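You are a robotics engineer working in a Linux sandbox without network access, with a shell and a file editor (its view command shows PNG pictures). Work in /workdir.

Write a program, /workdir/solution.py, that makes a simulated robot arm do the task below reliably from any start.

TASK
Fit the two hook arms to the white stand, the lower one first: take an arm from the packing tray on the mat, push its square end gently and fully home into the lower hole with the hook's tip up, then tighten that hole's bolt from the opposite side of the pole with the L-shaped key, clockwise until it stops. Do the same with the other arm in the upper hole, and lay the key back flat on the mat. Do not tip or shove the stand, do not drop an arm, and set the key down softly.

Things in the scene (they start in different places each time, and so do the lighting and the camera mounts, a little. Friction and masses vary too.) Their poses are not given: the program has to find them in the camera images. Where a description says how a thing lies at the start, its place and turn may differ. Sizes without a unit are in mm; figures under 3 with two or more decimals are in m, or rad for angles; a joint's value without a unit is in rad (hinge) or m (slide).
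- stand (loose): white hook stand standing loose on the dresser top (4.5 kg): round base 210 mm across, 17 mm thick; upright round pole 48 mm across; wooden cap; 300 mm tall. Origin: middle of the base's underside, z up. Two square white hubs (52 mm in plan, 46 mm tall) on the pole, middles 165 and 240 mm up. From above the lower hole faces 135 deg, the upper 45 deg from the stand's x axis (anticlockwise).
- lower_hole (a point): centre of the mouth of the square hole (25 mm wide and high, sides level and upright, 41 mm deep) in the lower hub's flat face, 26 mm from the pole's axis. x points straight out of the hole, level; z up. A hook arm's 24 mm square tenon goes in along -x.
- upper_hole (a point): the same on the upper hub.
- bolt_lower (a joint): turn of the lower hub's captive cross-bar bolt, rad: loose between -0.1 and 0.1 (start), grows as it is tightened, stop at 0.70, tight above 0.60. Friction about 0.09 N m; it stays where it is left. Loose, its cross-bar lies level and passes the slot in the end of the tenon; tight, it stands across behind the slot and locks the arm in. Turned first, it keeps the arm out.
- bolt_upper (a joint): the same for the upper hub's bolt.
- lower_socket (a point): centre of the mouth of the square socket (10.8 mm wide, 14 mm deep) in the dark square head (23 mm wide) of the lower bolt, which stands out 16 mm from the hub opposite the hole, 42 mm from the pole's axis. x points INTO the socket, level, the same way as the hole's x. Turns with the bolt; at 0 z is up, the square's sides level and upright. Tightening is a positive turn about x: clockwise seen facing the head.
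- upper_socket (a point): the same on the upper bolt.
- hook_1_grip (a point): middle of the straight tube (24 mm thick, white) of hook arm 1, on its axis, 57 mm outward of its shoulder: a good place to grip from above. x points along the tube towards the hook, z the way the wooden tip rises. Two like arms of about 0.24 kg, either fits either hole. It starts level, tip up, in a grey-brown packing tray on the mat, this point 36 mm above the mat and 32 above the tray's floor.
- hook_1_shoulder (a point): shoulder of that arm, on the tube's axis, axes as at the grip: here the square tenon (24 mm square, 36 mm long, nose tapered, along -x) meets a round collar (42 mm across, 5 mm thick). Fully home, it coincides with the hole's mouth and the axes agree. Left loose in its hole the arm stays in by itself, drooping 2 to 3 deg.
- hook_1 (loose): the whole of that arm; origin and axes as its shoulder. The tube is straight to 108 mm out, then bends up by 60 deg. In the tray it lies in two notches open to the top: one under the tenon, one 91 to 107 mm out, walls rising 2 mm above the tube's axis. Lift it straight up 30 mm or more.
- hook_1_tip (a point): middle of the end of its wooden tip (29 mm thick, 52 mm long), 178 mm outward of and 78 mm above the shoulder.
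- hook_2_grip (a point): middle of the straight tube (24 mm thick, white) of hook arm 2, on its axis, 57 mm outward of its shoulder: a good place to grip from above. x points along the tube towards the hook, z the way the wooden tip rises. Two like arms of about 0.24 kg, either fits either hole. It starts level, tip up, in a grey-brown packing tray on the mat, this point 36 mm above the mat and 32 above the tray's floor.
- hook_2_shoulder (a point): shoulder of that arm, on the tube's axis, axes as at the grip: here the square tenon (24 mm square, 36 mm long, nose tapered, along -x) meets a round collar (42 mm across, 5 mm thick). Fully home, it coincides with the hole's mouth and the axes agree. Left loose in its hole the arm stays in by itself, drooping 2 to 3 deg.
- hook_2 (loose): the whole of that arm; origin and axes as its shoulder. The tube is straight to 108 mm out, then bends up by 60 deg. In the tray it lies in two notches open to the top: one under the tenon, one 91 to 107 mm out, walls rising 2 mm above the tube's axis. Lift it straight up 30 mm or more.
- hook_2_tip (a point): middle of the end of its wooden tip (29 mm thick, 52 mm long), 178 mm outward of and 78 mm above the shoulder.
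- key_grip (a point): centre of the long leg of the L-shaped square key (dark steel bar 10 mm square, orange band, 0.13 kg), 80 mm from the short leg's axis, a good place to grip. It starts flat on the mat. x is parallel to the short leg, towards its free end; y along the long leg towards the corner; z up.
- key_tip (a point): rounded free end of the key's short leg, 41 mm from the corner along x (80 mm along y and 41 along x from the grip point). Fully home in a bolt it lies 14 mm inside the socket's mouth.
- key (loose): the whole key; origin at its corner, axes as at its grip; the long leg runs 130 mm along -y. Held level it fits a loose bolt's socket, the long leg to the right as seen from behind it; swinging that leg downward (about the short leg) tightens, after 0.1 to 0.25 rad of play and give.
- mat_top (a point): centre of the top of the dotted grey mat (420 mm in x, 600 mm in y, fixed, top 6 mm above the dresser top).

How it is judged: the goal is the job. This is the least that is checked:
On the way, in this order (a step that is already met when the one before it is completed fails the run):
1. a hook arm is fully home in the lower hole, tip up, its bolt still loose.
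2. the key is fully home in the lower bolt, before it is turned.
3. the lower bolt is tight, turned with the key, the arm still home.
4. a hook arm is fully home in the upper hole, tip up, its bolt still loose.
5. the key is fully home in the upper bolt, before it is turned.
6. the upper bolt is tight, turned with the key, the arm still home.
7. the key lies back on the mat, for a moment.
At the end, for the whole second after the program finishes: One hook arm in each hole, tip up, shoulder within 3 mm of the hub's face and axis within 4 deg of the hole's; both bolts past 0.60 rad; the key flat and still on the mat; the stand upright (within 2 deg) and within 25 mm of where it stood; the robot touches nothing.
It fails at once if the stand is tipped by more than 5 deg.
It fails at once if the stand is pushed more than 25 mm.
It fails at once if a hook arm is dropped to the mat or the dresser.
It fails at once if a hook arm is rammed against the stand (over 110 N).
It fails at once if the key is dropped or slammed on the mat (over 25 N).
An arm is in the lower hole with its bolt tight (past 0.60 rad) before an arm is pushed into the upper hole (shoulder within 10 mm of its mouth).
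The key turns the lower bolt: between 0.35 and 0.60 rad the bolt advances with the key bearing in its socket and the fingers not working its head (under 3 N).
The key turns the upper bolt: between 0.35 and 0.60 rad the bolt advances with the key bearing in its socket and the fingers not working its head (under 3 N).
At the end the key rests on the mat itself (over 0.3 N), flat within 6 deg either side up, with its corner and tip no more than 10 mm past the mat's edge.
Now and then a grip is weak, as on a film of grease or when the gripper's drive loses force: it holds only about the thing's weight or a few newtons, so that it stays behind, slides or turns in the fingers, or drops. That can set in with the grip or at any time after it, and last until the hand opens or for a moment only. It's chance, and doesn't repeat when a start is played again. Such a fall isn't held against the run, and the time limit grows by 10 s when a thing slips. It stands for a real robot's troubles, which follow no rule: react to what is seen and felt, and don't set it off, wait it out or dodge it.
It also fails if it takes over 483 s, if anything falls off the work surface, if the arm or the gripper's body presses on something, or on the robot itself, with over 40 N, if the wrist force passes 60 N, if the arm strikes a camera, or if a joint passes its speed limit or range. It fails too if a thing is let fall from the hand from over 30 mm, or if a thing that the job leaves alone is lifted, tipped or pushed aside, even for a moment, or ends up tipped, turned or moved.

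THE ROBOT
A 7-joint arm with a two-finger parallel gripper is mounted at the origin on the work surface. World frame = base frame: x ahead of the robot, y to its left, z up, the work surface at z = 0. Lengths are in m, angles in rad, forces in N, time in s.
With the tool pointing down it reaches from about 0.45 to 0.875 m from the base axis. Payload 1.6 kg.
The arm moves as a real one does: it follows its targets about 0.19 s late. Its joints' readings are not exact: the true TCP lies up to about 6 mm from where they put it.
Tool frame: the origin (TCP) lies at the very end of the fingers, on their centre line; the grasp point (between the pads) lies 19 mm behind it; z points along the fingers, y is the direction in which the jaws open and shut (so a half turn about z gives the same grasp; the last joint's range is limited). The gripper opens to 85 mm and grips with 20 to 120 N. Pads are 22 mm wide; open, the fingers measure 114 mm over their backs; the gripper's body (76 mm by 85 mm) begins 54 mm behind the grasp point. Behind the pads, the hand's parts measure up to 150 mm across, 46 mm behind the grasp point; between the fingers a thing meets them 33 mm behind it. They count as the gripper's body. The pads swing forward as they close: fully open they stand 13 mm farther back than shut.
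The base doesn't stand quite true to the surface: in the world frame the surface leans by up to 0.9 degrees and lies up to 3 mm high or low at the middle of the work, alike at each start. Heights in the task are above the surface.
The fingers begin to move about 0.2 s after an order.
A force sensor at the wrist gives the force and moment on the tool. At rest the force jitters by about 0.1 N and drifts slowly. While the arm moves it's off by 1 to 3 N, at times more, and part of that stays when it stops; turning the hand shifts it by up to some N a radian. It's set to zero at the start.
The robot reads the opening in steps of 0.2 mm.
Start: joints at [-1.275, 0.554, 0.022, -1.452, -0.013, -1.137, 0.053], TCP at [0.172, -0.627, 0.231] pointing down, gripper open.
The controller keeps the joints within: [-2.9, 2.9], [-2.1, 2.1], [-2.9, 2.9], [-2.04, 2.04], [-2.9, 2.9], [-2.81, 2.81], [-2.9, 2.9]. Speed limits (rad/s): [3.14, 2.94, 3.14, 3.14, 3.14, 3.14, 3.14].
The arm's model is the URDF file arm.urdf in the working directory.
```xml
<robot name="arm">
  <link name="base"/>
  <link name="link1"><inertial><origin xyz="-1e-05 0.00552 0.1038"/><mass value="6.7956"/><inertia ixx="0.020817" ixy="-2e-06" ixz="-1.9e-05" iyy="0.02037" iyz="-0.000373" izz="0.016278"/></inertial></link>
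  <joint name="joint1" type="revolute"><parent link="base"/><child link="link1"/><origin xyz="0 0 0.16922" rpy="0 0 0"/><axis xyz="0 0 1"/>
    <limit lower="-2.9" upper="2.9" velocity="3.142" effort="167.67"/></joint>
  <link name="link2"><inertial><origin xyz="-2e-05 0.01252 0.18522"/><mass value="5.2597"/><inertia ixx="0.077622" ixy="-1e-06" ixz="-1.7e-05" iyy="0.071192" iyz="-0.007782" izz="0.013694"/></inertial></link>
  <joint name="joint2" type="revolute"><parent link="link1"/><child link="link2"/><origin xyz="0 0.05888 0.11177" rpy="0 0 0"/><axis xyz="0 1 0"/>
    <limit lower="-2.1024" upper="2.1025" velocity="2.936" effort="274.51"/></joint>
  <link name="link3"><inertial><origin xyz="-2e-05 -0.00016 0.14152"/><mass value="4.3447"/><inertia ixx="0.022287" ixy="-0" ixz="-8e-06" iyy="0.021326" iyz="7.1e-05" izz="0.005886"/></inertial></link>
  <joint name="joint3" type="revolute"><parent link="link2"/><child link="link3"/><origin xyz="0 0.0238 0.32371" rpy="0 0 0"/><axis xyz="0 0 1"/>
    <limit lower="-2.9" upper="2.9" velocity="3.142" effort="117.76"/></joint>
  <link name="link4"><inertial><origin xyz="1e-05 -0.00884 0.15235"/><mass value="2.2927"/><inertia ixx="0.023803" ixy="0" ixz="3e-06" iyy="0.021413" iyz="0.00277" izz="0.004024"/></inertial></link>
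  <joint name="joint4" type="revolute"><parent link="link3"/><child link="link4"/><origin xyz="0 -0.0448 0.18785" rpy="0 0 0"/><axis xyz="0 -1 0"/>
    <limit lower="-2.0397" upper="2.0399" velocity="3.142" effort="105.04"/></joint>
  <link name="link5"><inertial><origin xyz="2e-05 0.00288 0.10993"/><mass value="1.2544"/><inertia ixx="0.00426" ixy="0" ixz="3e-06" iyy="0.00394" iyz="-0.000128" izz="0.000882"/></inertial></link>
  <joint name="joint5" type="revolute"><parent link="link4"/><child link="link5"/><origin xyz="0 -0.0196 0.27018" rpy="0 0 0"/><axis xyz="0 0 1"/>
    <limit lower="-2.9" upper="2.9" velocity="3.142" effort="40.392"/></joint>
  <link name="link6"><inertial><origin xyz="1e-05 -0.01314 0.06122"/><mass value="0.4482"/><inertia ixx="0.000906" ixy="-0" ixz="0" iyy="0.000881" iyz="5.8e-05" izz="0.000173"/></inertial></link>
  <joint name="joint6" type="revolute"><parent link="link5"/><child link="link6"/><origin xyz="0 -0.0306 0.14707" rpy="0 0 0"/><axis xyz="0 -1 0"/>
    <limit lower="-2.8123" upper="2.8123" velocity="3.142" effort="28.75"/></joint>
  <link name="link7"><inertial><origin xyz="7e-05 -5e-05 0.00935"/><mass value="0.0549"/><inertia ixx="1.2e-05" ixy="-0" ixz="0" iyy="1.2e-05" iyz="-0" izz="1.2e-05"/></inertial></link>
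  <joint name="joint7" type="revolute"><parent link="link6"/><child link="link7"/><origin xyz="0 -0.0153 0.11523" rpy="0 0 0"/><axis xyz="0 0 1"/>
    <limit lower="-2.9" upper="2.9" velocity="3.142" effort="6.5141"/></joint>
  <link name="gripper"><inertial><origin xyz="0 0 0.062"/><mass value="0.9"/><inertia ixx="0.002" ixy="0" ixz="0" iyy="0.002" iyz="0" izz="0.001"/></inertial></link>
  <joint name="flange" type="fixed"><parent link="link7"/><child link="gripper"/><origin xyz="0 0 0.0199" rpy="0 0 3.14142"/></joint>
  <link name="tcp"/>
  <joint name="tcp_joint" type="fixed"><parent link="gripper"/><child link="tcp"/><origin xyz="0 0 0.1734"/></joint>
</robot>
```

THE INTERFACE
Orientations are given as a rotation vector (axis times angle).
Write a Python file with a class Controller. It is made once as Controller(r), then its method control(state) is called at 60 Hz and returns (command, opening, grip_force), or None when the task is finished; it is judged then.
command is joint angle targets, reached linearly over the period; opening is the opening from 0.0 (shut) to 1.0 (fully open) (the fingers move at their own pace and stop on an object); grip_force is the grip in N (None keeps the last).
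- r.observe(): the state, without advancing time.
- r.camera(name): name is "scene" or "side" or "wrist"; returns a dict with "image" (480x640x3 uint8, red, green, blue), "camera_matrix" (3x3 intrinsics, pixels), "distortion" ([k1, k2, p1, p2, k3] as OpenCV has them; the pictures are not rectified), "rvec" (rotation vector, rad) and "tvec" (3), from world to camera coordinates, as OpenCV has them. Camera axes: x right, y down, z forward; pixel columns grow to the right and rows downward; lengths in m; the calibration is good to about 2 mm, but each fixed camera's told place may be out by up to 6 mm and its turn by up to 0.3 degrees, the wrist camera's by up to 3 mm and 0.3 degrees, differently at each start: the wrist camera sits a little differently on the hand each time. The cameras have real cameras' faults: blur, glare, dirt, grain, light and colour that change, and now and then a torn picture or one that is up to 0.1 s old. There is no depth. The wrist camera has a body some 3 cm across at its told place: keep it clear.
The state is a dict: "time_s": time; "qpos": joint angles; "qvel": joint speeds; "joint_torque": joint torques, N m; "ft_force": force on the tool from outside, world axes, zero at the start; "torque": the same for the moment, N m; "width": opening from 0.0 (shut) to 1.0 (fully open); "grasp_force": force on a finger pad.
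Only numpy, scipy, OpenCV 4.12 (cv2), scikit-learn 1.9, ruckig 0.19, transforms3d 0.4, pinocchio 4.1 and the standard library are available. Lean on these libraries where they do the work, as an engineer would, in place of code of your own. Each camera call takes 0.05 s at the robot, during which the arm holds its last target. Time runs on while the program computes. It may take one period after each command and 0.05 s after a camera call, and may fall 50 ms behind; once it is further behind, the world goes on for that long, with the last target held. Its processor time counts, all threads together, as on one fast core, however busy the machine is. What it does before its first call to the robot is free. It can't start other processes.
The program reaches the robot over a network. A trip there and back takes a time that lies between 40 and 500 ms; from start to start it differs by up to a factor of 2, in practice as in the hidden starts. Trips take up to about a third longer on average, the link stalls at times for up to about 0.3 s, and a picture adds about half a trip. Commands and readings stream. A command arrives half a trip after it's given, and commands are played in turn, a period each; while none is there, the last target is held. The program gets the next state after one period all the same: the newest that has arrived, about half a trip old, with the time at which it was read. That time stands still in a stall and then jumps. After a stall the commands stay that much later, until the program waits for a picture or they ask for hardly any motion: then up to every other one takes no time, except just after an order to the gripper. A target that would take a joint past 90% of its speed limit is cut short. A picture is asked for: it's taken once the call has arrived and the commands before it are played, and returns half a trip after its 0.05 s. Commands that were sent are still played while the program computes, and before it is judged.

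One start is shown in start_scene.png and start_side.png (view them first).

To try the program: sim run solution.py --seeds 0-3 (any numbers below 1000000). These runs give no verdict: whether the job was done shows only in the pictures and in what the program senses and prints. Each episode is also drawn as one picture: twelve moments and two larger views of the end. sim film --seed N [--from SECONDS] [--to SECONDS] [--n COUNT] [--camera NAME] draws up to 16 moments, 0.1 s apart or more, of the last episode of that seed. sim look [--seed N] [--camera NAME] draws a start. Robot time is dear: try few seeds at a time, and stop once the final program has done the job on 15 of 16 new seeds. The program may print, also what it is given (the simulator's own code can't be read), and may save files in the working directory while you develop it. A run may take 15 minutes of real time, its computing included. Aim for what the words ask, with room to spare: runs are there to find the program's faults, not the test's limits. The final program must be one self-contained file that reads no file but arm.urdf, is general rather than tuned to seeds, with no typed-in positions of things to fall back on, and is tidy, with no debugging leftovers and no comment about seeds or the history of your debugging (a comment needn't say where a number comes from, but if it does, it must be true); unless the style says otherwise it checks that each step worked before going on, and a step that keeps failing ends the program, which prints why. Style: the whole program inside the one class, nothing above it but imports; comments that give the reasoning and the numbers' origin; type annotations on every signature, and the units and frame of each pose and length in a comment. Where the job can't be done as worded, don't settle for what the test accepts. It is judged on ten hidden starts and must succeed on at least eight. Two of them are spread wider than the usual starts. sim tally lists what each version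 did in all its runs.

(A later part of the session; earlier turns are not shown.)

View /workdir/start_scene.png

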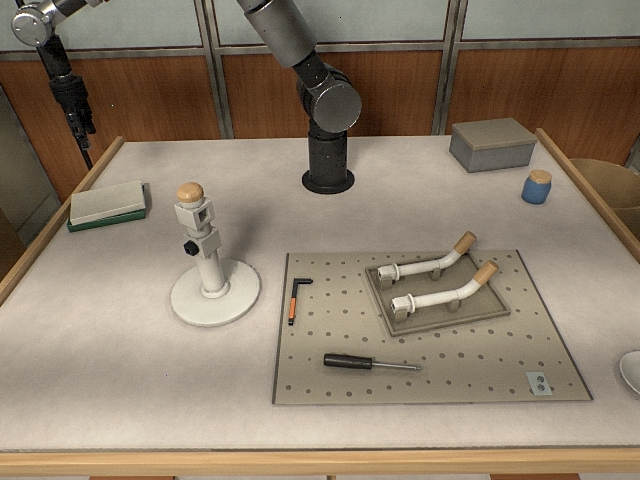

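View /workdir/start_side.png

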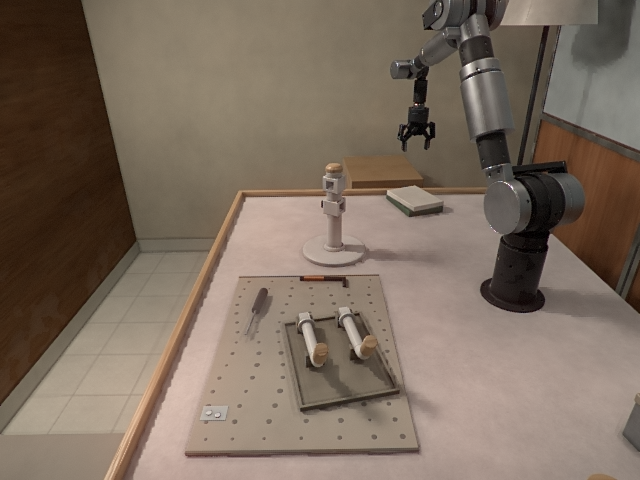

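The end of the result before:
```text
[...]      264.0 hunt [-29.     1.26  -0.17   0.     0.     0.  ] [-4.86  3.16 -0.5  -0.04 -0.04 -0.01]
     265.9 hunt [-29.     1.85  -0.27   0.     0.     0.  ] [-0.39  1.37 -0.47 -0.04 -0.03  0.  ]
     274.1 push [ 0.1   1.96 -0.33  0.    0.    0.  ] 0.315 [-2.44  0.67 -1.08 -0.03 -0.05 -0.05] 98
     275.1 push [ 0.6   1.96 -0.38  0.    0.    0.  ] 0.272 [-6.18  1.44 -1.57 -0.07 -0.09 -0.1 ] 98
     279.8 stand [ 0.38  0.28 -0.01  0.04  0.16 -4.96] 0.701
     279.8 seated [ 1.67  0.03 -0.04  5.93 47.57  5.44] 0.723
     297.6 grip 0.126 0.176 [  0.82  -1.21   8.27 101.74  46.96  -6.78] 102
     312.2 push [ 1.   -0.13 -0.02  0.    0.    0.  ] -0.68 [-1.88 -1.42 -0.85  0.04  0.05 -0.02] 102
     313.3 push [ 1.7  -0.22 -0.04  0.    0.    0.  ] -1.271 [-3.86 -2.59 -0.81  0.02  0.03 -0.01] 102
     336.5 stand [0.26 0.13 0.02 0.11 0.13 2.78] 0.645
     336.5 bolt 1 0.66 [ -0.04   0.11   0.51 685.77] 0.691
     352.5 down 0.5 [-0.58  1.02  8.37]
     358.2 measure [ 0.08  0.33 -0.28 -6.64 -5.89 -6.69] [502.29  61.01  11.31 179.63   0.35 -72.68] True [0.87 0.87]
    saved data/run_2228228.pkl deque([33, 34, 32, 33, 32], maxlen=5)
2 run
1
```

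```bash
cd /workdir; grep -A14 "138.1 measure" r4.txt | cut -c1-160; grep -A8 "208.4 measure" r4.txt | cut -c1-160; sim film --seed 18 --from 156 --to 170 --n 4 --camera scene; cp $(ls -t pics/part* | head -1) m.png
```

View /workdir/m.png

```text
     138.1 measure [-1.35  0.62 -2.73 -7.82 91.94  3.35] [ 545.39  -54.45   11.33  179.85    0.45 -174.17] True [0.85 0.7  0.67 0.66]
     146.3 shut [  0.  -66.    3.7   0.    0.  -90. ] [ 0.    0.03 -4.42  0.01 -0.05  0.  ] 8.6 39.731
     153.6 grip 0.127 0.136 [  0.2   -2.1   -5.43 -18.29  25.95  -1.48] 103
     169.8 out [ 0.34  0.06  0.22  0.   -0.05  0.01]
     171.4 out [ 0.43 -0.1   0.09 -0.02 -0.08  0.03]
     173.2 grip 0.126 0.127 [ 0.06 -1.47 -2.43  9.57 28.58  1.18] 103
     180.0 stand [ -0.2    0.21  -0.02  -0.16  -0.08 -13.8 ] 0.677
     180.0 bolt 0 0.12 [-0.17 -0.32 -0.43 97.42] 0.493
     182.7 stand [ 0.86 -0.22  0.03 -0.14  0.24  2.31] 0.758
     185.7 stand [ 0.26  0.31  0.02 -0.05  0.41  4.55] 0.708
     185.7 bolt 0 0.08 [-0.07 -0.06 -0.47 88.19] 0.684
    186 s, tighten: the key would not seat in the bolt; trying again.
     187.4 == tighten 0
     190.1 grip 0.211 0.208 [  0.32  -0.19  -1.92 -19.34  31.62  -6.19] 103
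     202.7 down 0.0 [-1.6 -0.6  9. ]
     208.4 measure [ -0.39  -0.25  -0.61 -11.76  -2.94   1.7 ] [442.81  -4.1   11.61 179.31   0.17 -84.43] True [0.74 0.65]
     216.5 shut [  0.  -66.    3.7   0.    0.  -90. ] [ -0.3   -0.63 -10.61  -0.03   0.02   0.02] 8.6 39.345
     223.9 grip 0.127 0.134 [ 0.47 -0.86 -3.17 -9.75 43.42 -0.48] 103
     239.8 out [ 0.16 -0.08  0.15 -0.02 -0.02  0.02]
     241.4 out [ 0.28 -0.16  0.05 -0.03 -0.05  0.03]
     243.2 grip 0.129 0.135 [  0.8   -1.1   -6.65 -29.59  35.65  -2.81] 103
     250.3 stand [ -0.19   0.22  -0.02  -0.17  -0.07 -13.21] 0.682
     250.3 bolt 0 0.12 [-0.22 -0.4   0.   96.98] 0.501
     253.0 stand [ 0.85 -0.23  0.03 -0.15  0.24  1.77] 0.746
picture: /workdir/pics/part_3_18.png
```

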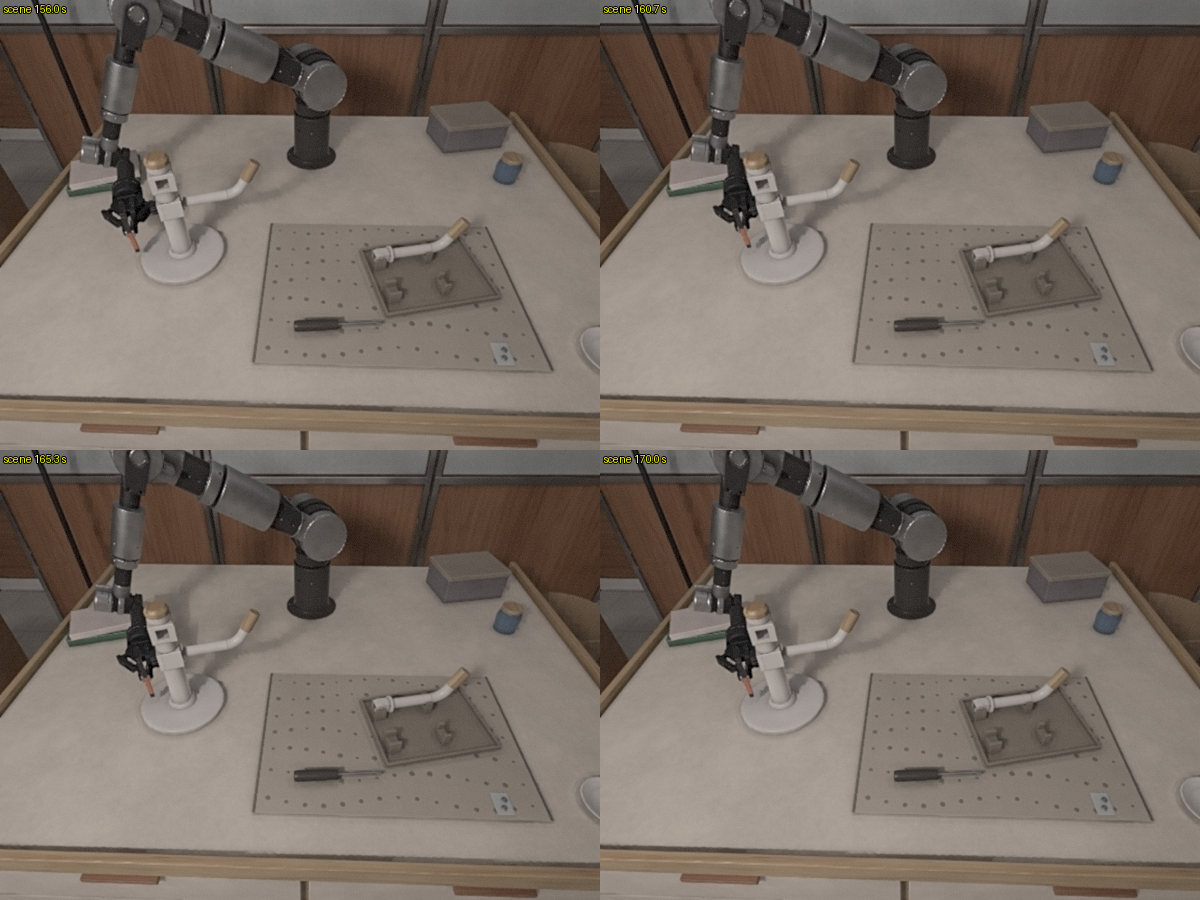

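```bash
cd /workdir; cat > dev/z.py <<'E'
from util import *
d,s,V=load('2228514'); I=[i for i,p in enumerate(d['pics']) if 272<p['t']<285]; print(I,[(i,round(p['t'])) for i,p in enumerate(d['pics'])]); at(d,s,I[-1]); k=s.key
tile([overlay(s,V[i],img(d,i),[(k,k.pose)],1) for i in I],2)
for r in (0,np.pi): print(s.search([V[i] for i in I[:2]],k,[k.pose@s.pose(ry=r)],s.grid(.001,.002,.002,.002))[0])
E
python3 dev/z.py
```

View /workdir/m.png

```text
[31, 32, 33] [(0, 1), (1, 1), (2, 1), (3, 10), (4, 13), (5, 16), (6, 19), (7, 22), (8, 25), (9, 28), (10, 180), (11, 183), (12, 186), (13, 190), (14, 190), (15, 190), (16, 205), (17, 208), (18, 212), (19, 224), (20, 224), (21, 224), (22, 243), (23, 243), (24, 243), (25, 250), (26, 253), (27, 256), (28, 261), (29, 261), (30, 261), (31, 276), (32, 279), (33, 282), (34, 294), (35, 294), (36, 294), (37, 314), (38, 314), (39, 314), (40, 321), (41, 324), (42, 327), (43, 331), (44, 331), (45, 331), (46, 339), (47, 342), (48, 345), (49, 357), (50, 357), (51, 357), (52, 376), (53, 376), (54, 376), (55, 383), (56, 386), (57, 389)]
0.17961784
0.18639423
```

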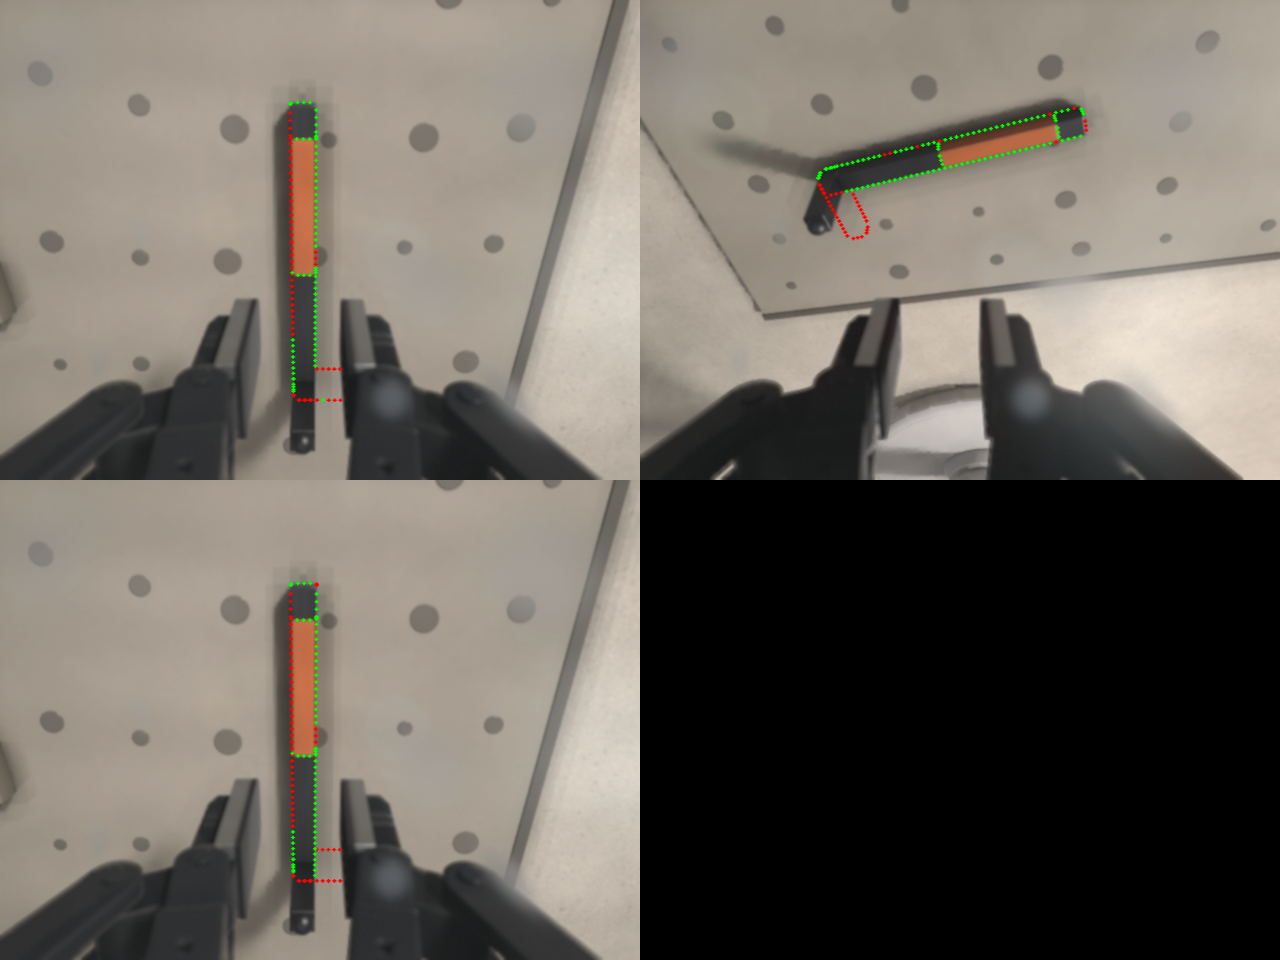

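```bash
cd /workdir && cat src/00_head.py src/05_job.py
```

```bash
cd /workdir && cat src/10_geom.py src/30_motion.py
```

```bash
cd /workdir && cat src/20_vision.py
```

```text
from collections import deque
from collections.abc import Callable, Generator, Iterable, Sequence
from itertools import combinations, product
from types import SimpleNamespace as Record
from typing import Any

import cv2
import numpy as np
import pinocchio as pin
import ruckig
from numpy import ndarray as Array
from scipy.optimize import least_squares
from sklearn.cluster import DBSCAN


class Controller:
    """Fits two hook arms to the stand and tightens their bolts with the key.

    The fits have under 1 mm of play, while the joints and cameras are each some mm out. So the
    arm first tours the scene and calibrates itself on the mat's dots, then places each thing by
    fitting a model's edges to the pictures. The link's lag rules out a fast force loop: contact
    is made in small steps, each felt at rest. Each step of the job is checked and, if it failed,
    taken up again from wherever things then are.

    Poses are 4x4 matrices. Units are m, rad, N and s unless a comment says mm. The job is one
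    generator, run(), which yields once for each period.
    """

    RATE = 60  # Hz
    STROKE = 0.085  # m between the open pads
    SPREAD = 0.016  # m by which the pads open wider than a bar
    MAT = 0.006  # m, the mat's top above the table
    # Closing pads push a thing into its support (14 N measured at 100 N of grip), so the grip
    # is firm only in the air.
    LIGHT_GRIP, FIRM_GRIP = 35.0, 100.0  # N
    PUSH = 3.5  # N at which a push ends; the stand was seen to slide at 8.7 N
    TIGHT = 0.65  # rad, half way from the task's tight (0.60) to the bolt's stop (0.70)
    SENSOR = (0, 0, -0.1933)  # m, tool frame: moments are read about link 7's origin (measured)
    HAND_MOMENT = 0.70  # N m, the hand's weight times its lever from the sensor (measured)
    EDGE_SPACING = 0.003  # m between the points on a model's edges
    FAINT_EDGE = 0.006  # an edge this steep (table's brightness per px) counts half
    SEEN = 0.4  # share of its edges that a thing must show; well-placed models show 0.6 to 0.9

    class Setback(Exception):
        """A step did not work; the message says why."""

    def __init__(self, r: Any) -> None:
        cv2.setNumThreads(1)
        self.robot = r
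        self.model = pin.buildModelFromUrdf("arm.urdf")
        self.data = self.model.createData()
        self.tcp = self.model.getFrameId("tcp")

        self.joint_error = np.zeros(7)  # rad, true less read
        # Shift (m) and turn (rad) of each camera from its told pose, in its own axes.
        self.camera_error = {name: np.zeros(6) for name in ("scene", "side", "wrist")}
        self.mount = np.eye(4)  # the wrist camera (tool frame, m)
        self.table = np.eye(4)  # the dresser top, z up out of it (world frame, m)

        # A thing's pose and its place, where it first lay, are in the world frame (m). In its own
        # frame (m) are: mark, its coloured part; middle, where cameras aim; centre, of its weight
        # (N); bar, the part gripped, x along it; plug, the part that goes in, x leading. It first
        # lies with its origin height (m) above the table, its bar's axis room (m) above what is
        # under it. play is how far (m, rad) a fit may move it; moved, that it must be found anew.
        def thing(name: str, shape: list[Record], **facts: Any) -> Record:
            return Record(name=name, shape=shape, pose=None, views=[], moved=False, **facts)

        self.bolts = [0.0, 0.0]  # rad, lower and upper
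        self.stand = thing("the stand", self.stand_shape(self.bolts), height=0.0,
                           mark=(0, 0, 0.29), middle=(0, 0, 0.205),
                           play=[3e-3, 3e-3, 2e-4, 5e-4, 5e-4, 0.03])
        self.hooks = [thing(f"hook arm {number}", self.hook_shape(), height=0.042,
                            mark=(0.165, 0, 0.056), middle=(0.07, 0, 0.02), centre=(0.06, 0, 0.01),
                            weight=2.35, thickness=0.024, bar=np.eye(4),
                            plug=self.pose(-0.016, rz=np.pi),
                            play=[3e-3, 3e-3, 1e-4, 2e-3, 1e-3, 0.03]) for number in (1, 2)]
        self.key = thing("the key", self.key_shape(), height=0.011,
                         mark=(0, -0.088, 0), middle=(0.018, -0.0625, 0), centre=(0.004, -0.05, 0),
                         weight=1.28, thickness=0.010, bar=self.pose(rz=-np.pi / 2),
                         plug=self.pose(0.033), play=[3e-3, 3e-3, 1e-4, 1e-3, 1e-3, 0.03])
        self.things = [self.stand, *self.hooks, self.key]
        self.held: Record | None = None
        self.grip = np.eye(4)  # the held thing's pose (tool frame, m)
        self.tare = np.zeros(6)  # wrench() when last nothing was touched
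        self.slipped = False  # whether it has moved in the fingers

        self.states: deque[dict] = deque(maxlen=8)
        self.fresh = 0  # readings received; waits are counted in these
        self.lags = deque([48], maxlen=5)  # readings from order to effect; at first the worst case
        self.halfway: tuple[int, Array, Array] | None = None
        self.joints: Array | None = None  # the targets last sent
        self.opening, self.grip_force = 1.0, self.LIGHT_GRIP
        self.job = self.run()

    def control(self, state: dict) -> tuple[Array, float, float] | None:
        """Advance the job by one period."""
        if self.joints is None:
            self.joints = np.array(state["qpos"], float)
        if not self.states or state["time_s"] > self.states[-1]["time_s"]:
            self.states.append(state)
            self.fresh += 1
        try:
            next(self.job)
        except StopIteration:
            print("Both arms are fitted and bolted, and the key is back on the mat.")
            return None
        except self.Setback as why:
            print(f"Giving up: {why}.")
            return None
        return self.joints, self.opening, self.grip_force

    # ------------------------------------------------------------------- the job

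    def run(self) -> Generator:
        """The whole job. Level 0 is the lower hub, 1 the upper."""
        yield from self.insist(self.survey)
        for level in (0, 1):
            yield from self.insist(self.fit_arm, level)
            yield from self.insist(self.tighten, level)
            yield from self.insist(self.return_key)

    def insist(self, step: Callable[..., Generator], *arguments: int) -> Generator:
        """Try a step up to five times."""
        for tries_left in range(4, -1, -1):
            try:
                self.say('==', step.__name__, *arguments)  #DBG
                return (yield from step(*arguments))
            except self.Setback as why:
                if not tries_left:
                    raise self.Setback(f"{step.__name__} keeps failing: {why}") from why
                print(f"{self.states[-1]['time_s']:.0f} s, {step.__name__}: {why}; trying again.")
                yield from self.settle()

    def survey(self) -> Generator:
        """Find everything, see it closely from several sides, and calibrate on those views."""
        yield from self.settle()
        *views, wrist = self.look("scene", "side", "wrist")
        self.mount = np.linalg.inv(self.tool_pose(wrist.joints)) @ self.camera_pose(wrist)
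        for thing in self.things:
            thing.pose, thing.views = None, list(views)
        for thing in self.things:
            thing.pose = self.find(views, thing)
        # What to see, from which side of it (deg), the hand's lean (rad) and the range (m). The
        # stand's sides show both bolts and both holes; the variety is what calibration needs.
        stand, key = [self.stand], [self.key]
        for things, side, lean, distance in (
                (stand, 245, 0.45, 0.23), (stand, 335, 0.45, 0.23), (stand, 90, 0.45, 0.23),
                (key, -180, 0.4, 0.28), (key, -90, 0.45, 0.24),
                (self.hooks, -90, 0.2, 0.3), (self.hooks, 20, 0.3, 0.32)):
            target = np.mean([self.mapped(thing.pose, thing.middle) for thing in things], axis=0)
            bearing = self.heading(things[0].pose) + np.radians(side)
            views.append((yield from self.go_look(target, bearing, lean, distance)))
            for thing in things:
                thing.views.append(views[-1])
        self.calibrate(views)
        for thing in self.things:
            guess = self.table @ self.pose(*thing.pose[:2, 3], thing.height,
                                           rz=self.heading(thing.pose))
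            guess = self.locate(views[:2], thing, guess, 0.035)  # seen up to 20 mm out
            thing.pose = thing.place = self.locate(thing.views, thing, guess)
            self.say(thing.name, self.show(np.linalg.inv(self.table)@thing.pose), self.between(guess, thing.pose)[[0,1,5]]*1e3, np.array([self.support([v], thing, thing.pose) for v in thing.views]))  #DBG
            if self.support(thing.views[2:], thing, thing.pose) < self.SEEN:
                raise self.Setback(f"the close views don't confirm {thing.name}")
        # From afar a quarter turn of the stand looks much the same; the close views decide.
        quarters = [self.stand.pose @ self.pose(rz=count * np.pi / 2) for count in range(4)]
        _, self.stand.pose = self.search(self.stand.views, self.stand, quarters, np.zeros((1, 3)))
        for level in (0, 1):
            self.read_bolt(self.stand.views[2:], level, -0.1, 0.1)

    def hole(self, level: int) -> Array:
        """The pose of an arm that is home in this hole (world frame, m)."""
        return self.stand.pose @ self.hub(level) @ self.pose(0.026)

    def socket(self, level: int) -> Array:
        """The pose of the level key home in this bolt (world frame, m)."""
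        # The corner is 41 mm behind the tip, which is 14 mm inside a mouth 42 mm from the axis.
        return self.stand.pose @ self.hub(level) @ self.pose(-0.069)

    def sits_in(self, hook: Record, level: int, least: float = 0.0) -> bool:
        """Whether more than least (m) of the arm's 36 mm tenon is in this hole."""
        x, y, z = self.between(self.hole(level), hook.pose)[:3]
        return -0.01 < x < 0.036 - least and np.hypot(y, z) < 0.012

    def fit_arm(self, level: int) -> Generator:
        """Push an arm home into the hole, let go, and see that it is home."""
        if self.held and (self.slipped or self.weak()) and self.reach(self.grip, [self.held.place]):
            yield from self.put_back()
        for hook in self.hooks:
            if hook.moved:
                yield from self.find_again(hook)
        # An arm already in the hole comes first, then the most upright one: an arm that lies on
        # its side needs a level hand, which has more room at the upper hole.
        free = [hook for hook in self.hooks if not (level and self.sits_in(hook, 0))]
        hook = self.held or max(free, key=lambda h: (self.sits_in(h, level), h.pose[2, 2]))
        if not self.held:
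            yield from self.take(hook, [self.entry(level)])
        if not self.sits_in(hook, level):
            yield from self.present([self.entry(level)])
        # Stops in mm short of home: close where the taper enters and where the collar lands, and
        # a little past home to build up force.
        stops = (34, 31.5, 29, 23, 16, 9, 4, 0.6, -0.1, -0.6, -1.1, -1.6, -2.3, -3.2)
        short, _ = yield from self.push(self.hole(level), stops)
        if not -0.002 < short < 0.002:
            self.check_grip()
        if not self.sits_in(hook, level, 0.018):  # too shallow to be let go
            yield from self.glide(self.tool_pose(self.joints) @ self.grip @ self.pose(0.035),
                                  0.03, self.grip)
            yield from self.inspect(level, 50)
            raise self.Setback("the arm would not go into its hole")
        yield from self.let_go()
        views = (yield from self.inspect(level, -70)) + self.look("scene", "side")
        drooping = self.hole(level) @ self.pose(ry=0.04)
        outward = np.arange(0, 0.025, 0.0005)[:, None] * drooping[:3, 0]
        _, guess = self.search(views, hook, [drooping @ self.pose(ry=extra)
                                             for extra in np.arange(-0.03, 0.08, 0.01)], outward)
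        hook.pose = self.fit(views, hook, guess, [2e-3, 3e-4, 3e-4, 0.02, 0.01, 0.02])
        hook.moved = self.support(views, hook, hook.pose) < self.SEEN
        gap = self.between(self.hole(level), hook.pose)[0]
        self.say('seated', self.between(self.hole(level), hook.pose)*1e3, self.support(views, hook, hook.pose))  #DBG
        # Drooping on its collar's rim, an arm that is home stands 1 mm out.
        if hook.moved or gap > 0.002:
            raise self.Setback(f"the arm is not seen home (gap {gap * 1000:.1f} mm)")

    def entry(self, level: int) -> list[Array]:
        """An arm's poses (world frame, m) from 24 mm clear of the hole to home, and one
        above home that leaves the hand room to withdraw."""
        return [self.hole(level) @ self.pose(x, 0, z) for x, z in ((0.06, 0), (0, 0), (0, 0.03))]

    def swings(self, level: int) -> list[list[Array]]:
        """The key's poses (world frame, m) from 22 mm clear of the bolt to the end of the turn.

        First with the long leg to the right; then down or left, for a key that fell over.
        """
        # The square has 0.08 rad of play each way, so the hand need not lean far towards the pole.
        start = max(self.bolts[level], -0.06)
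        return [[self.socket(level) @ self.pose(x, rx=turn + quarters * np.pi / 2) for x, turn in
                 ((-0.036, start), (0, start), (0, 0.5), (0, 1.03), (-0.036, 0.75))]
                for quarters in range(3)]

    def tighten(self, level: int) -> Generator:
        """Seat the key in the bolt, turn it to the stop, draw it out, and see that it is tight."""
        if self.held and (self.slipped or self.weak()):
            yield from self.put_back()
        if self.key.moved:
            yield from self.find_again(self.key)
        if self.bolts[level] is None:
            yield from self.check_bolt(level)
        if self.bolts[level] >= self.TIGHT:
            return
        if not self.held:
            yield from self.take(self.key, self.swings(level))
        _, home, *_ = yield from self.present(self.swings(level))
        if self.weak():
            raise self.Setback("the grip on the key has gone weak")
        stops = (12, 9.5, 7, 3, 0, -1, -1.7, -2.4, -3.2)  # mm short of home
        short, aim = yield from self.push(home, stops)
        seated = -0.003 < short < 0.001
        if seated:
            self.bolts[level] = None
            aim = yield from self.turn_bolt(level, aim)
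        plug = self.grip @ self.key.plug
        for back in (0.004, 0.006):
            aim = self.nudged(aim, self.give(self.felt(aim)) - [back, 0, 0, 0, 0, 0])
            yield from self.glide(aim, 0.02, plug)
            self.say('out', self.felt(aim))  #DBG
        yield from self.glide(aim @ self.pose(-0.026), 0.05, plug)
        self.check_grip()
< truncated lines 268-487 >
...nder the 25 N limit.
        while (yield from self.pressed(self.pose(z=height) @ tool)) < 2.0:
            height -= 0.0005
            if height < -0.008:
                yield from self.back_off()
                raise self.Setback(f"nothing is felt under {thing.name}")
        self.say('down', height*1e3, self.felt(self.table)[:3])  #DBG
        yield from self.let_go()
        thing.pose = place
        yield from self.measure(thing, self.look("wrist"), [1.3])

    def pressed(self, tool: Array) -> Generator:
        """Move the tool to this pose (world frame, m); returns the upward force on it (N)."""
        yield from self.glide(tool, 0.02)
        return self.felt(self.table)[2]

    @staticmethod
    def give(load: Array, axial: bool = False) -> Array:
        """A step (m, rad) that yields to a load on a plug, except in roll and, unless axial, x."""
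        # Past the sensor's drift, 0.12 mm/N: a plug was measured 1 to 6 N/mm stiff.
        drift, most = np.repeat([0.7, 0.06], 3), np.repeat([8e-4, 0.01], 3)
        gains = [1.2e-4 * axial, 1.2e-4, 1.2e-4, 0, 0.02, 0.02]
        return np.clip((load - np.clip(load, -drift, drift)) * gains, -most, most)

    def push(self, home: Array, stops: Sequence[float]) -> Generator:
        """Step the held thing towards home (world frame, m) until it resists.

        stops are in mm short of home. Returns how far short it stood (m), and the last target
        of its plug (world frame, m).
        """
        plug, goal = self.grip @ self.held.plug, home @ self.held.plug
        limit, hunts = self.PUSH, 2
        offset = np.zeros(6)  # the plug's target as a step from its goal (m, rad)
        start = -1000 * self.between(goal, self.tool_now() @ plug)[0]  # mm short
        if start > stops[0] + 6:
            yield from self.glide(goal @ self.pose(-(stops[0] + 4) / 1000), 0.05, plug, rest=False)
        for stop in [stop for stop in stops if stop < start] or stops[-1:]:
            offset[0] = -stop / 1000
            # A block with a greater side load (moments over the 1/30 m that is in) may be mere
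            # binding, so it has to outlast steps that only yield.
            for _ in range(3):
                yield from self.glide(self.nudged(goal, offset), 0.025, plug)
                load = self.felt(self.tool_now() @ plug)
                short = -self.between(goal, self.tool_now() @ plug)[0]
                self.say('push', offset*1e3, short*1e3, load, round(self.states[-1]['grasp_force'])) if abs(load[:3]).max() > 1.5 else None  #DBG
                if -load[0] < limit or np.linalg.norm(load[1:] * [1, 1, 0, 30, 30]) < -load[0]:
                    break
                offset += self.give(load)
            if -load[0] < limit:
                offset += self.give(load)
                continue
            # The grip gives about 0.3 mm/N, so the nose stands that much farther out than is read.
            entered = short * 1000 - 0.3 * load[0] < stops[0] - 0.5
            if short < 0.006 or not hunts:
                break
            if not (yield from self.hunt(goal, offset, load, entered)):
                break
            hunts -= 1
        return short, self.tool_pose(self.joints) @ plug

    def hunt(self, goal: Array, offset: Array, load: Array, entered: bool) -> Generator:
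        """Feel round a blocked plug for where it goes on; if found, change offset and return True.

        offset (m, rad) is the plug's step from goal (world frame, m), and load what blocks it.
        """
        plug, resistance = self.grip @ self.held.plug, -load[0]
        # With the nose entered, the side load points to the middle and the square behind it is
        # within about the play (0.5 mm). A nose on the face needs steps like its lead-in (2 mm).
        radius, retreat, roll = (0.0006, 0.002, 0.03) if entered else (0.003, 0.006, 0)
        ring = [np.r_[0, radius * np.cos(turn), radius * np.sin(turn), roll * (-1) ** index, 0, 0]
                for index, turn in enumerate(np.radians([90, 270, 0, 180, 45, 225, 135, 315]))]
        back = self.pose(-retreat)
        leads = 6 * entered
        while ring:
            if leads and np.hypot(*load[1:3]) > 0.8:
                offset[1:3] += radius * load[1:3] / np.hypot(*load[1:3])
                trial, leads = offset.copy(), leads - 1
            else:
                trial, leads = offset + ring.pop(0), 0
            for pose in (self.tool_pose(self.joints) @ plug, self.nudged(goal, trial)):
                yield from self.glide(pose @ back, 0.04, plug, rest=False)
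            yield from self.glide(self.nudged(goal, trial), 0.025, plug)
            load = self.felt(self.tool_now() @ plug)
            self.say('hunt', trial*1e3, load)  #DBG
            if -load[0] < min(0.5 * resistance, 2.5):
                offset[:] = trial + self.give(load)
                return True
        return False

    # ------------------------------------------------------------------- looking

    def go_look(self, target: Array, bearing: float, lean: float, distance: float) -> Generator:
        """Aim the wrist camera at target (world frame, m) from a bearing (rad) and distance (m),
        the hand leaning that way (rad); what is out of reach is eased. Returns the view."""
        options = product((0, -0.4, 0.4, -0.9, 0.9, np.pi), (1, 0.6, 0.3, -0.3),
                          (0, 0.04, 0.09, 0.16))
        for turn, share, back in sorted(options, key=lambda o: abs(o[0]) - o[1] + 6 * o[2]):
            tool = self.pose(rx=np.pi, ry=lean * share, rz=bearing + turn)
            # Above the picture's middle, clear of the fingers, and beside what they hold.
            ray = np.array([0.25 if self.held else 0, -0.08, 1])
            tool[:3, 3] = target - tool[:3, :3] @ self.mapped(self.mount, ray * (distance + back))
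            path = self.postures([tool], lambda path: self.clearance(path, self.STROKE) > 0.02)
            if path:
                yield from self.travel(path[0])
                return self.look("wrist")[0]
        raise self.Setback("no viewpoint is in reach")

    def bare_spots(self) -> list[Array]:
        """Places in easy reach (table frame, m) round which a fixed camera sees only bare top."""
        disc = [step for step in self.grid(0.003, 0.12, 0.12, 0) if np.linalg.norm(step) < 0.12]
        spots = []
        for view, spot in product(self.look("scene", "side"), self.grid(0.04, 0.8, 0.8, 0)):
            if 0.5 < np.linalg.norm(spot) < 0.8:
                pixels = np.int32(self.project(view, self.mapped(self.table, spot + disc))[0])
                if ((pixels >= 0) & (pixels < [640, 480])).all():
                    at = pixels[:, 1], pixels[:, 0]
                    # Soft shadows pass; the edges of things, and the floor's darkness, don't.
                    edgy = np.mean(abs(view.slopes[at]).max(1) > 0.04)
                    if edgy < 0.01 and view.grey[at].mean() > 0.8:
                        spots.append(spot)
        self.say('bare', len(spots))  #DBG
        return sorted(spots, key=lambda spot: np.linalg.norm(spot - self.stand.pose[:3, 3]))

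    def inspect(self, level: int, side: float) -> Generator:
        """See a hub from a side (deg from its hole) and follow any shift of the stand; returns
        the views."""
        hub, stand, views = self.stand.pose @ self.hub(level), self.stand, []
        stand.shape = self.stand_shape(self.bolts)
        for turn in (0, -70 * np.sign(np.sin(self.heading(hub) + np.radians(side)))):
            bearing = self.heading(hub) + np.radians(side + turn)
            views.append((yield from self.go_look(hub[:3, 3], bearing, 0.45, 0.25)))
            pose = self.locate(views, stand, stand.pose)
            shift = self.between(stand.pose, pose)
            self.say('stand', shift*1e3, self.support(views, stand, pose))  #DBG
            # One view is good to about 0.7 mm: within that, the survey's pose is the better one.
            if np.hypot(*shift[:2]) < 0.0008 and abs(shift[5]) < 0.015:
                return views
        if self.support(views, stand, pose) > self.SEEN:
            for hook, each in product(self.hooks, (0, 1)):
                if self.sits_in(hook, each):
                    hook.pose = pose @ np.linalg.inv(stand.pose) @ hook.pose
            stand.pose = pose
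        return views

    def check_bolt(self, level: int) -> Generator:
        """See how far a bolt is turned; one that seems short of tight gets a second view."""
        views = yield from self.inspect(level, 195)
        self.read_bolt(views, level, -0.1, 0.75)
        if self.bolts[level] < self.TIGHT:
            self.read_bolt(views + (yield from self.inspect(level, 165)), level, -0.1, 0.75)

    def read_bolt(self, views: list[Record], level: int, low: float, high: float) -> None:
        """Measure a bolt's turn, between low and high (rad), from the outline of its head."""
        hub = self.stand.pose @ self.hub(level)
        head = Record(shape=self.bolt_shape(np.eye(4)))
        self.bolts[level] = None
        self.stand.shape = self.stand_shape(self.bolts)
        turns = [hub @ self.pose(rx=turn) for turn in np.arange(low, high, 0.02)]
        _, guess = self.search(views, head, turns, self.grid(0.0005, 0.0005, 0.0005, 0.0005))
        pose = self.fit(views, head, guess, [3e-4, 3e-4, 3e-4, 0.05, 1e-4, 1e-4], (3, 2))
        self.say('bolt', level, self.between(hub, guess)[3], self.between(hub, pose)[:4]*1e3, self.support(views, head, pose))  #DBG
        self.bolts[level] = float(np.clip(self.between(hub, pose)[3], low, high))
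        self.stand.shape = self.stand_shape(self.bolts)

    def check_grip(self) -> bool:
        """See how the held thing lies in the fingers; returns whether it has moved there."""
        thing, views = self.held, self.look("wrist", "scene", "side")
        tool = self.tool_pose(views[0].joints)
        pose = expected = tool @ self.grip
        # Between flat pads it can slide two ways and swing; a round bar can also roll.
        slides = self.grid(0.0015, 0.039, 0, 0.012) @ tool[:3, :3].T
        swings = [tool @ self.pose(ry=turn) @ self.grip for turn in self.grid(0.04, 1.7)[:, 0]]
        score, guess = self.search(views, thing, swings, slides)
        if thing is not self.key:
            rolls = [guess @ self.pose(rx=turn) for turn in self.grid(0.06, 1.2)[:, 0]]
            score, guess = self.search(views, thing, rolls, slides)
        unmoved, _ = self.search(views, thing, [expected], self.grid(0.0005, *[0.0005] * 3))
        self.say('grip', unmoved, score, self.between(expected, self.fit(views, thing, guess, [0.002] * 3 + [0.03] * 3))*1e3, round(self.states[-1]['grasp_force']))  #DBG
        # The pose it was gripped in is better known than these views can tell, so it is given
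        # up only for a clearly better fit.
        if score > 1.15 * unmoved:
            twist = 0.005 if thing is self.key else 0.03  # rad; flat sides stay flat on the pads
            pose = self.fit(views, thing, guess, [0.002, 0.002, 0.002, 0.03, twist, twist])
        change = self.between(expected @ thing.plug, pose @ thing.plug)
        if np.linalg.norm(change[:3]) < 0.0015 and np.linalg.norm(change[3:]) < 0.05:
            return False
        thing.pose, self.grip, self.slipped = pose, np.linalg.inv(tool) @ pose, True
        return True

    def flat(self, thing: Record, pose: Array) -> Array | None:
        """The pose (world frame, m) put exactly level at a known height, if it nearly is so."""
        local = np.linalg.inv(self.table) @ pose
        # An arm in the tray; the key on the mat, the dresser or the stand's base.
        for height in (thing.height, 0.005, 0.022) if thing is self.key else (thing.height,):
            level = self.pose(*local[:2, 3], height, rx=np.pi * (local[2, 2] < 0),
                              rz=self.heading(local))
            miss = self.between(level @ self.pose(*thing.middle), local @ self.pose(*thing.middle))
            if abs(miss[2]) < 0.0025 and np.linalg.norm(miss[3:]) < 0.07:
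                return self.table @ level
        return None

    def measure(self, thing: Record, views: list[Record], sides: Sequence[float]) -> Generator:
        """Fix the pose of a thing known to a few mm, adding views from these sides (rad)."""
        thing.moved = True
        middle = self.mapped(thing.pose, thing.middle)
        bearing = self.heading(thing.pose @ thing.bar)
        outward = (middle - self.stand.pose[:3, 3])[:2]
        if np.linalg.norm(outward) < 0.17:  # look from where the stand is not in the way
            bearing = np.arctan2(outward[1], outward[0])
        for side in sides:
            views.append((yield from self.go_look(middle, bearing + side, 0.35, 0.26)))
        _, guess = self.tumble(views, thing, thing.pose)
        pose = self.fit(views, thing, guess, [0.003] * 3 + [0.03] * 3)
        level = self.flat(thing, pose)
        self.say('measure', self.between(thing.pose, pose)*1e3, self.show(np.linalg.inv(self.table) @ pose), level is not None, np.array([self.support([v], thing, pose) for v in views]))  #DBG
        thing.pose = pose if level is None else self.fit(views, thing, level, thing.play)
        close = [view for view in views if view.name == "wrist"]
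        if self.support(close, thing, thing.pose) < self.SEEN:
            raise self.Setback(f"the close views don't confirm {thing.name}")
        thing.moved = False

    def find_again(self, thing: Record) -> Generator:
        """Find a thing that has stayed behind, fallen or shifted, however it now lies."""
        self.opening = 1.0
        below = self.mapped(thing.pose, thing.middle) * [1, 1, 0]
        views = [(yield from self.go_look(below, np.arctan2(below[1], below[0]), 0.0, 0.45))]
        views += self.look("scene", "side")
        best = self.tumble(views, thing, thing.pose)
        self.say('near', best[0], self.support(views, thing, best[1]))  #DBG
        # Upright or on either side, and sloping if it has landed on something.
        rolls = (0, np.pi) if thing is self.key else (0, -1.5, 1.5)
        lies = [self.pose(rx=roll, ry=slope, rz=turn) @ np.linalg.inv(thing.bar)
                @ self.pose(*-np.array(thing.mark)) for roll, slope, turn in
                product(rolls, (-0.15, 0, 0.15), np.radians(np.arange(0, 360, 6)))]
        for spot in self.marks(views, thing):
            if best[0] > 0.13:  # right poses were seen to score 0.11 to 0.20
                break
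            _, guess = self.search(views, thing, [self.pose(*spot) @ lie for lie in lies],
                                   self.grid(0.003, 0.006, 0.006, 0.006))
            best = max(best, self.tumble(views, thing, guess), key=lambda each: each[0])
            self.say('mark', spot*1e3, _, best[0], self.show(best[1]))  #DBG
        if best[0] < 0.06:
            raise self.Setback(f"the cameras don't show {thing.name}")
        thing.pose = best[1]
        yield from self.measure(thing, views[1:], (-0.8, 0.6))
```

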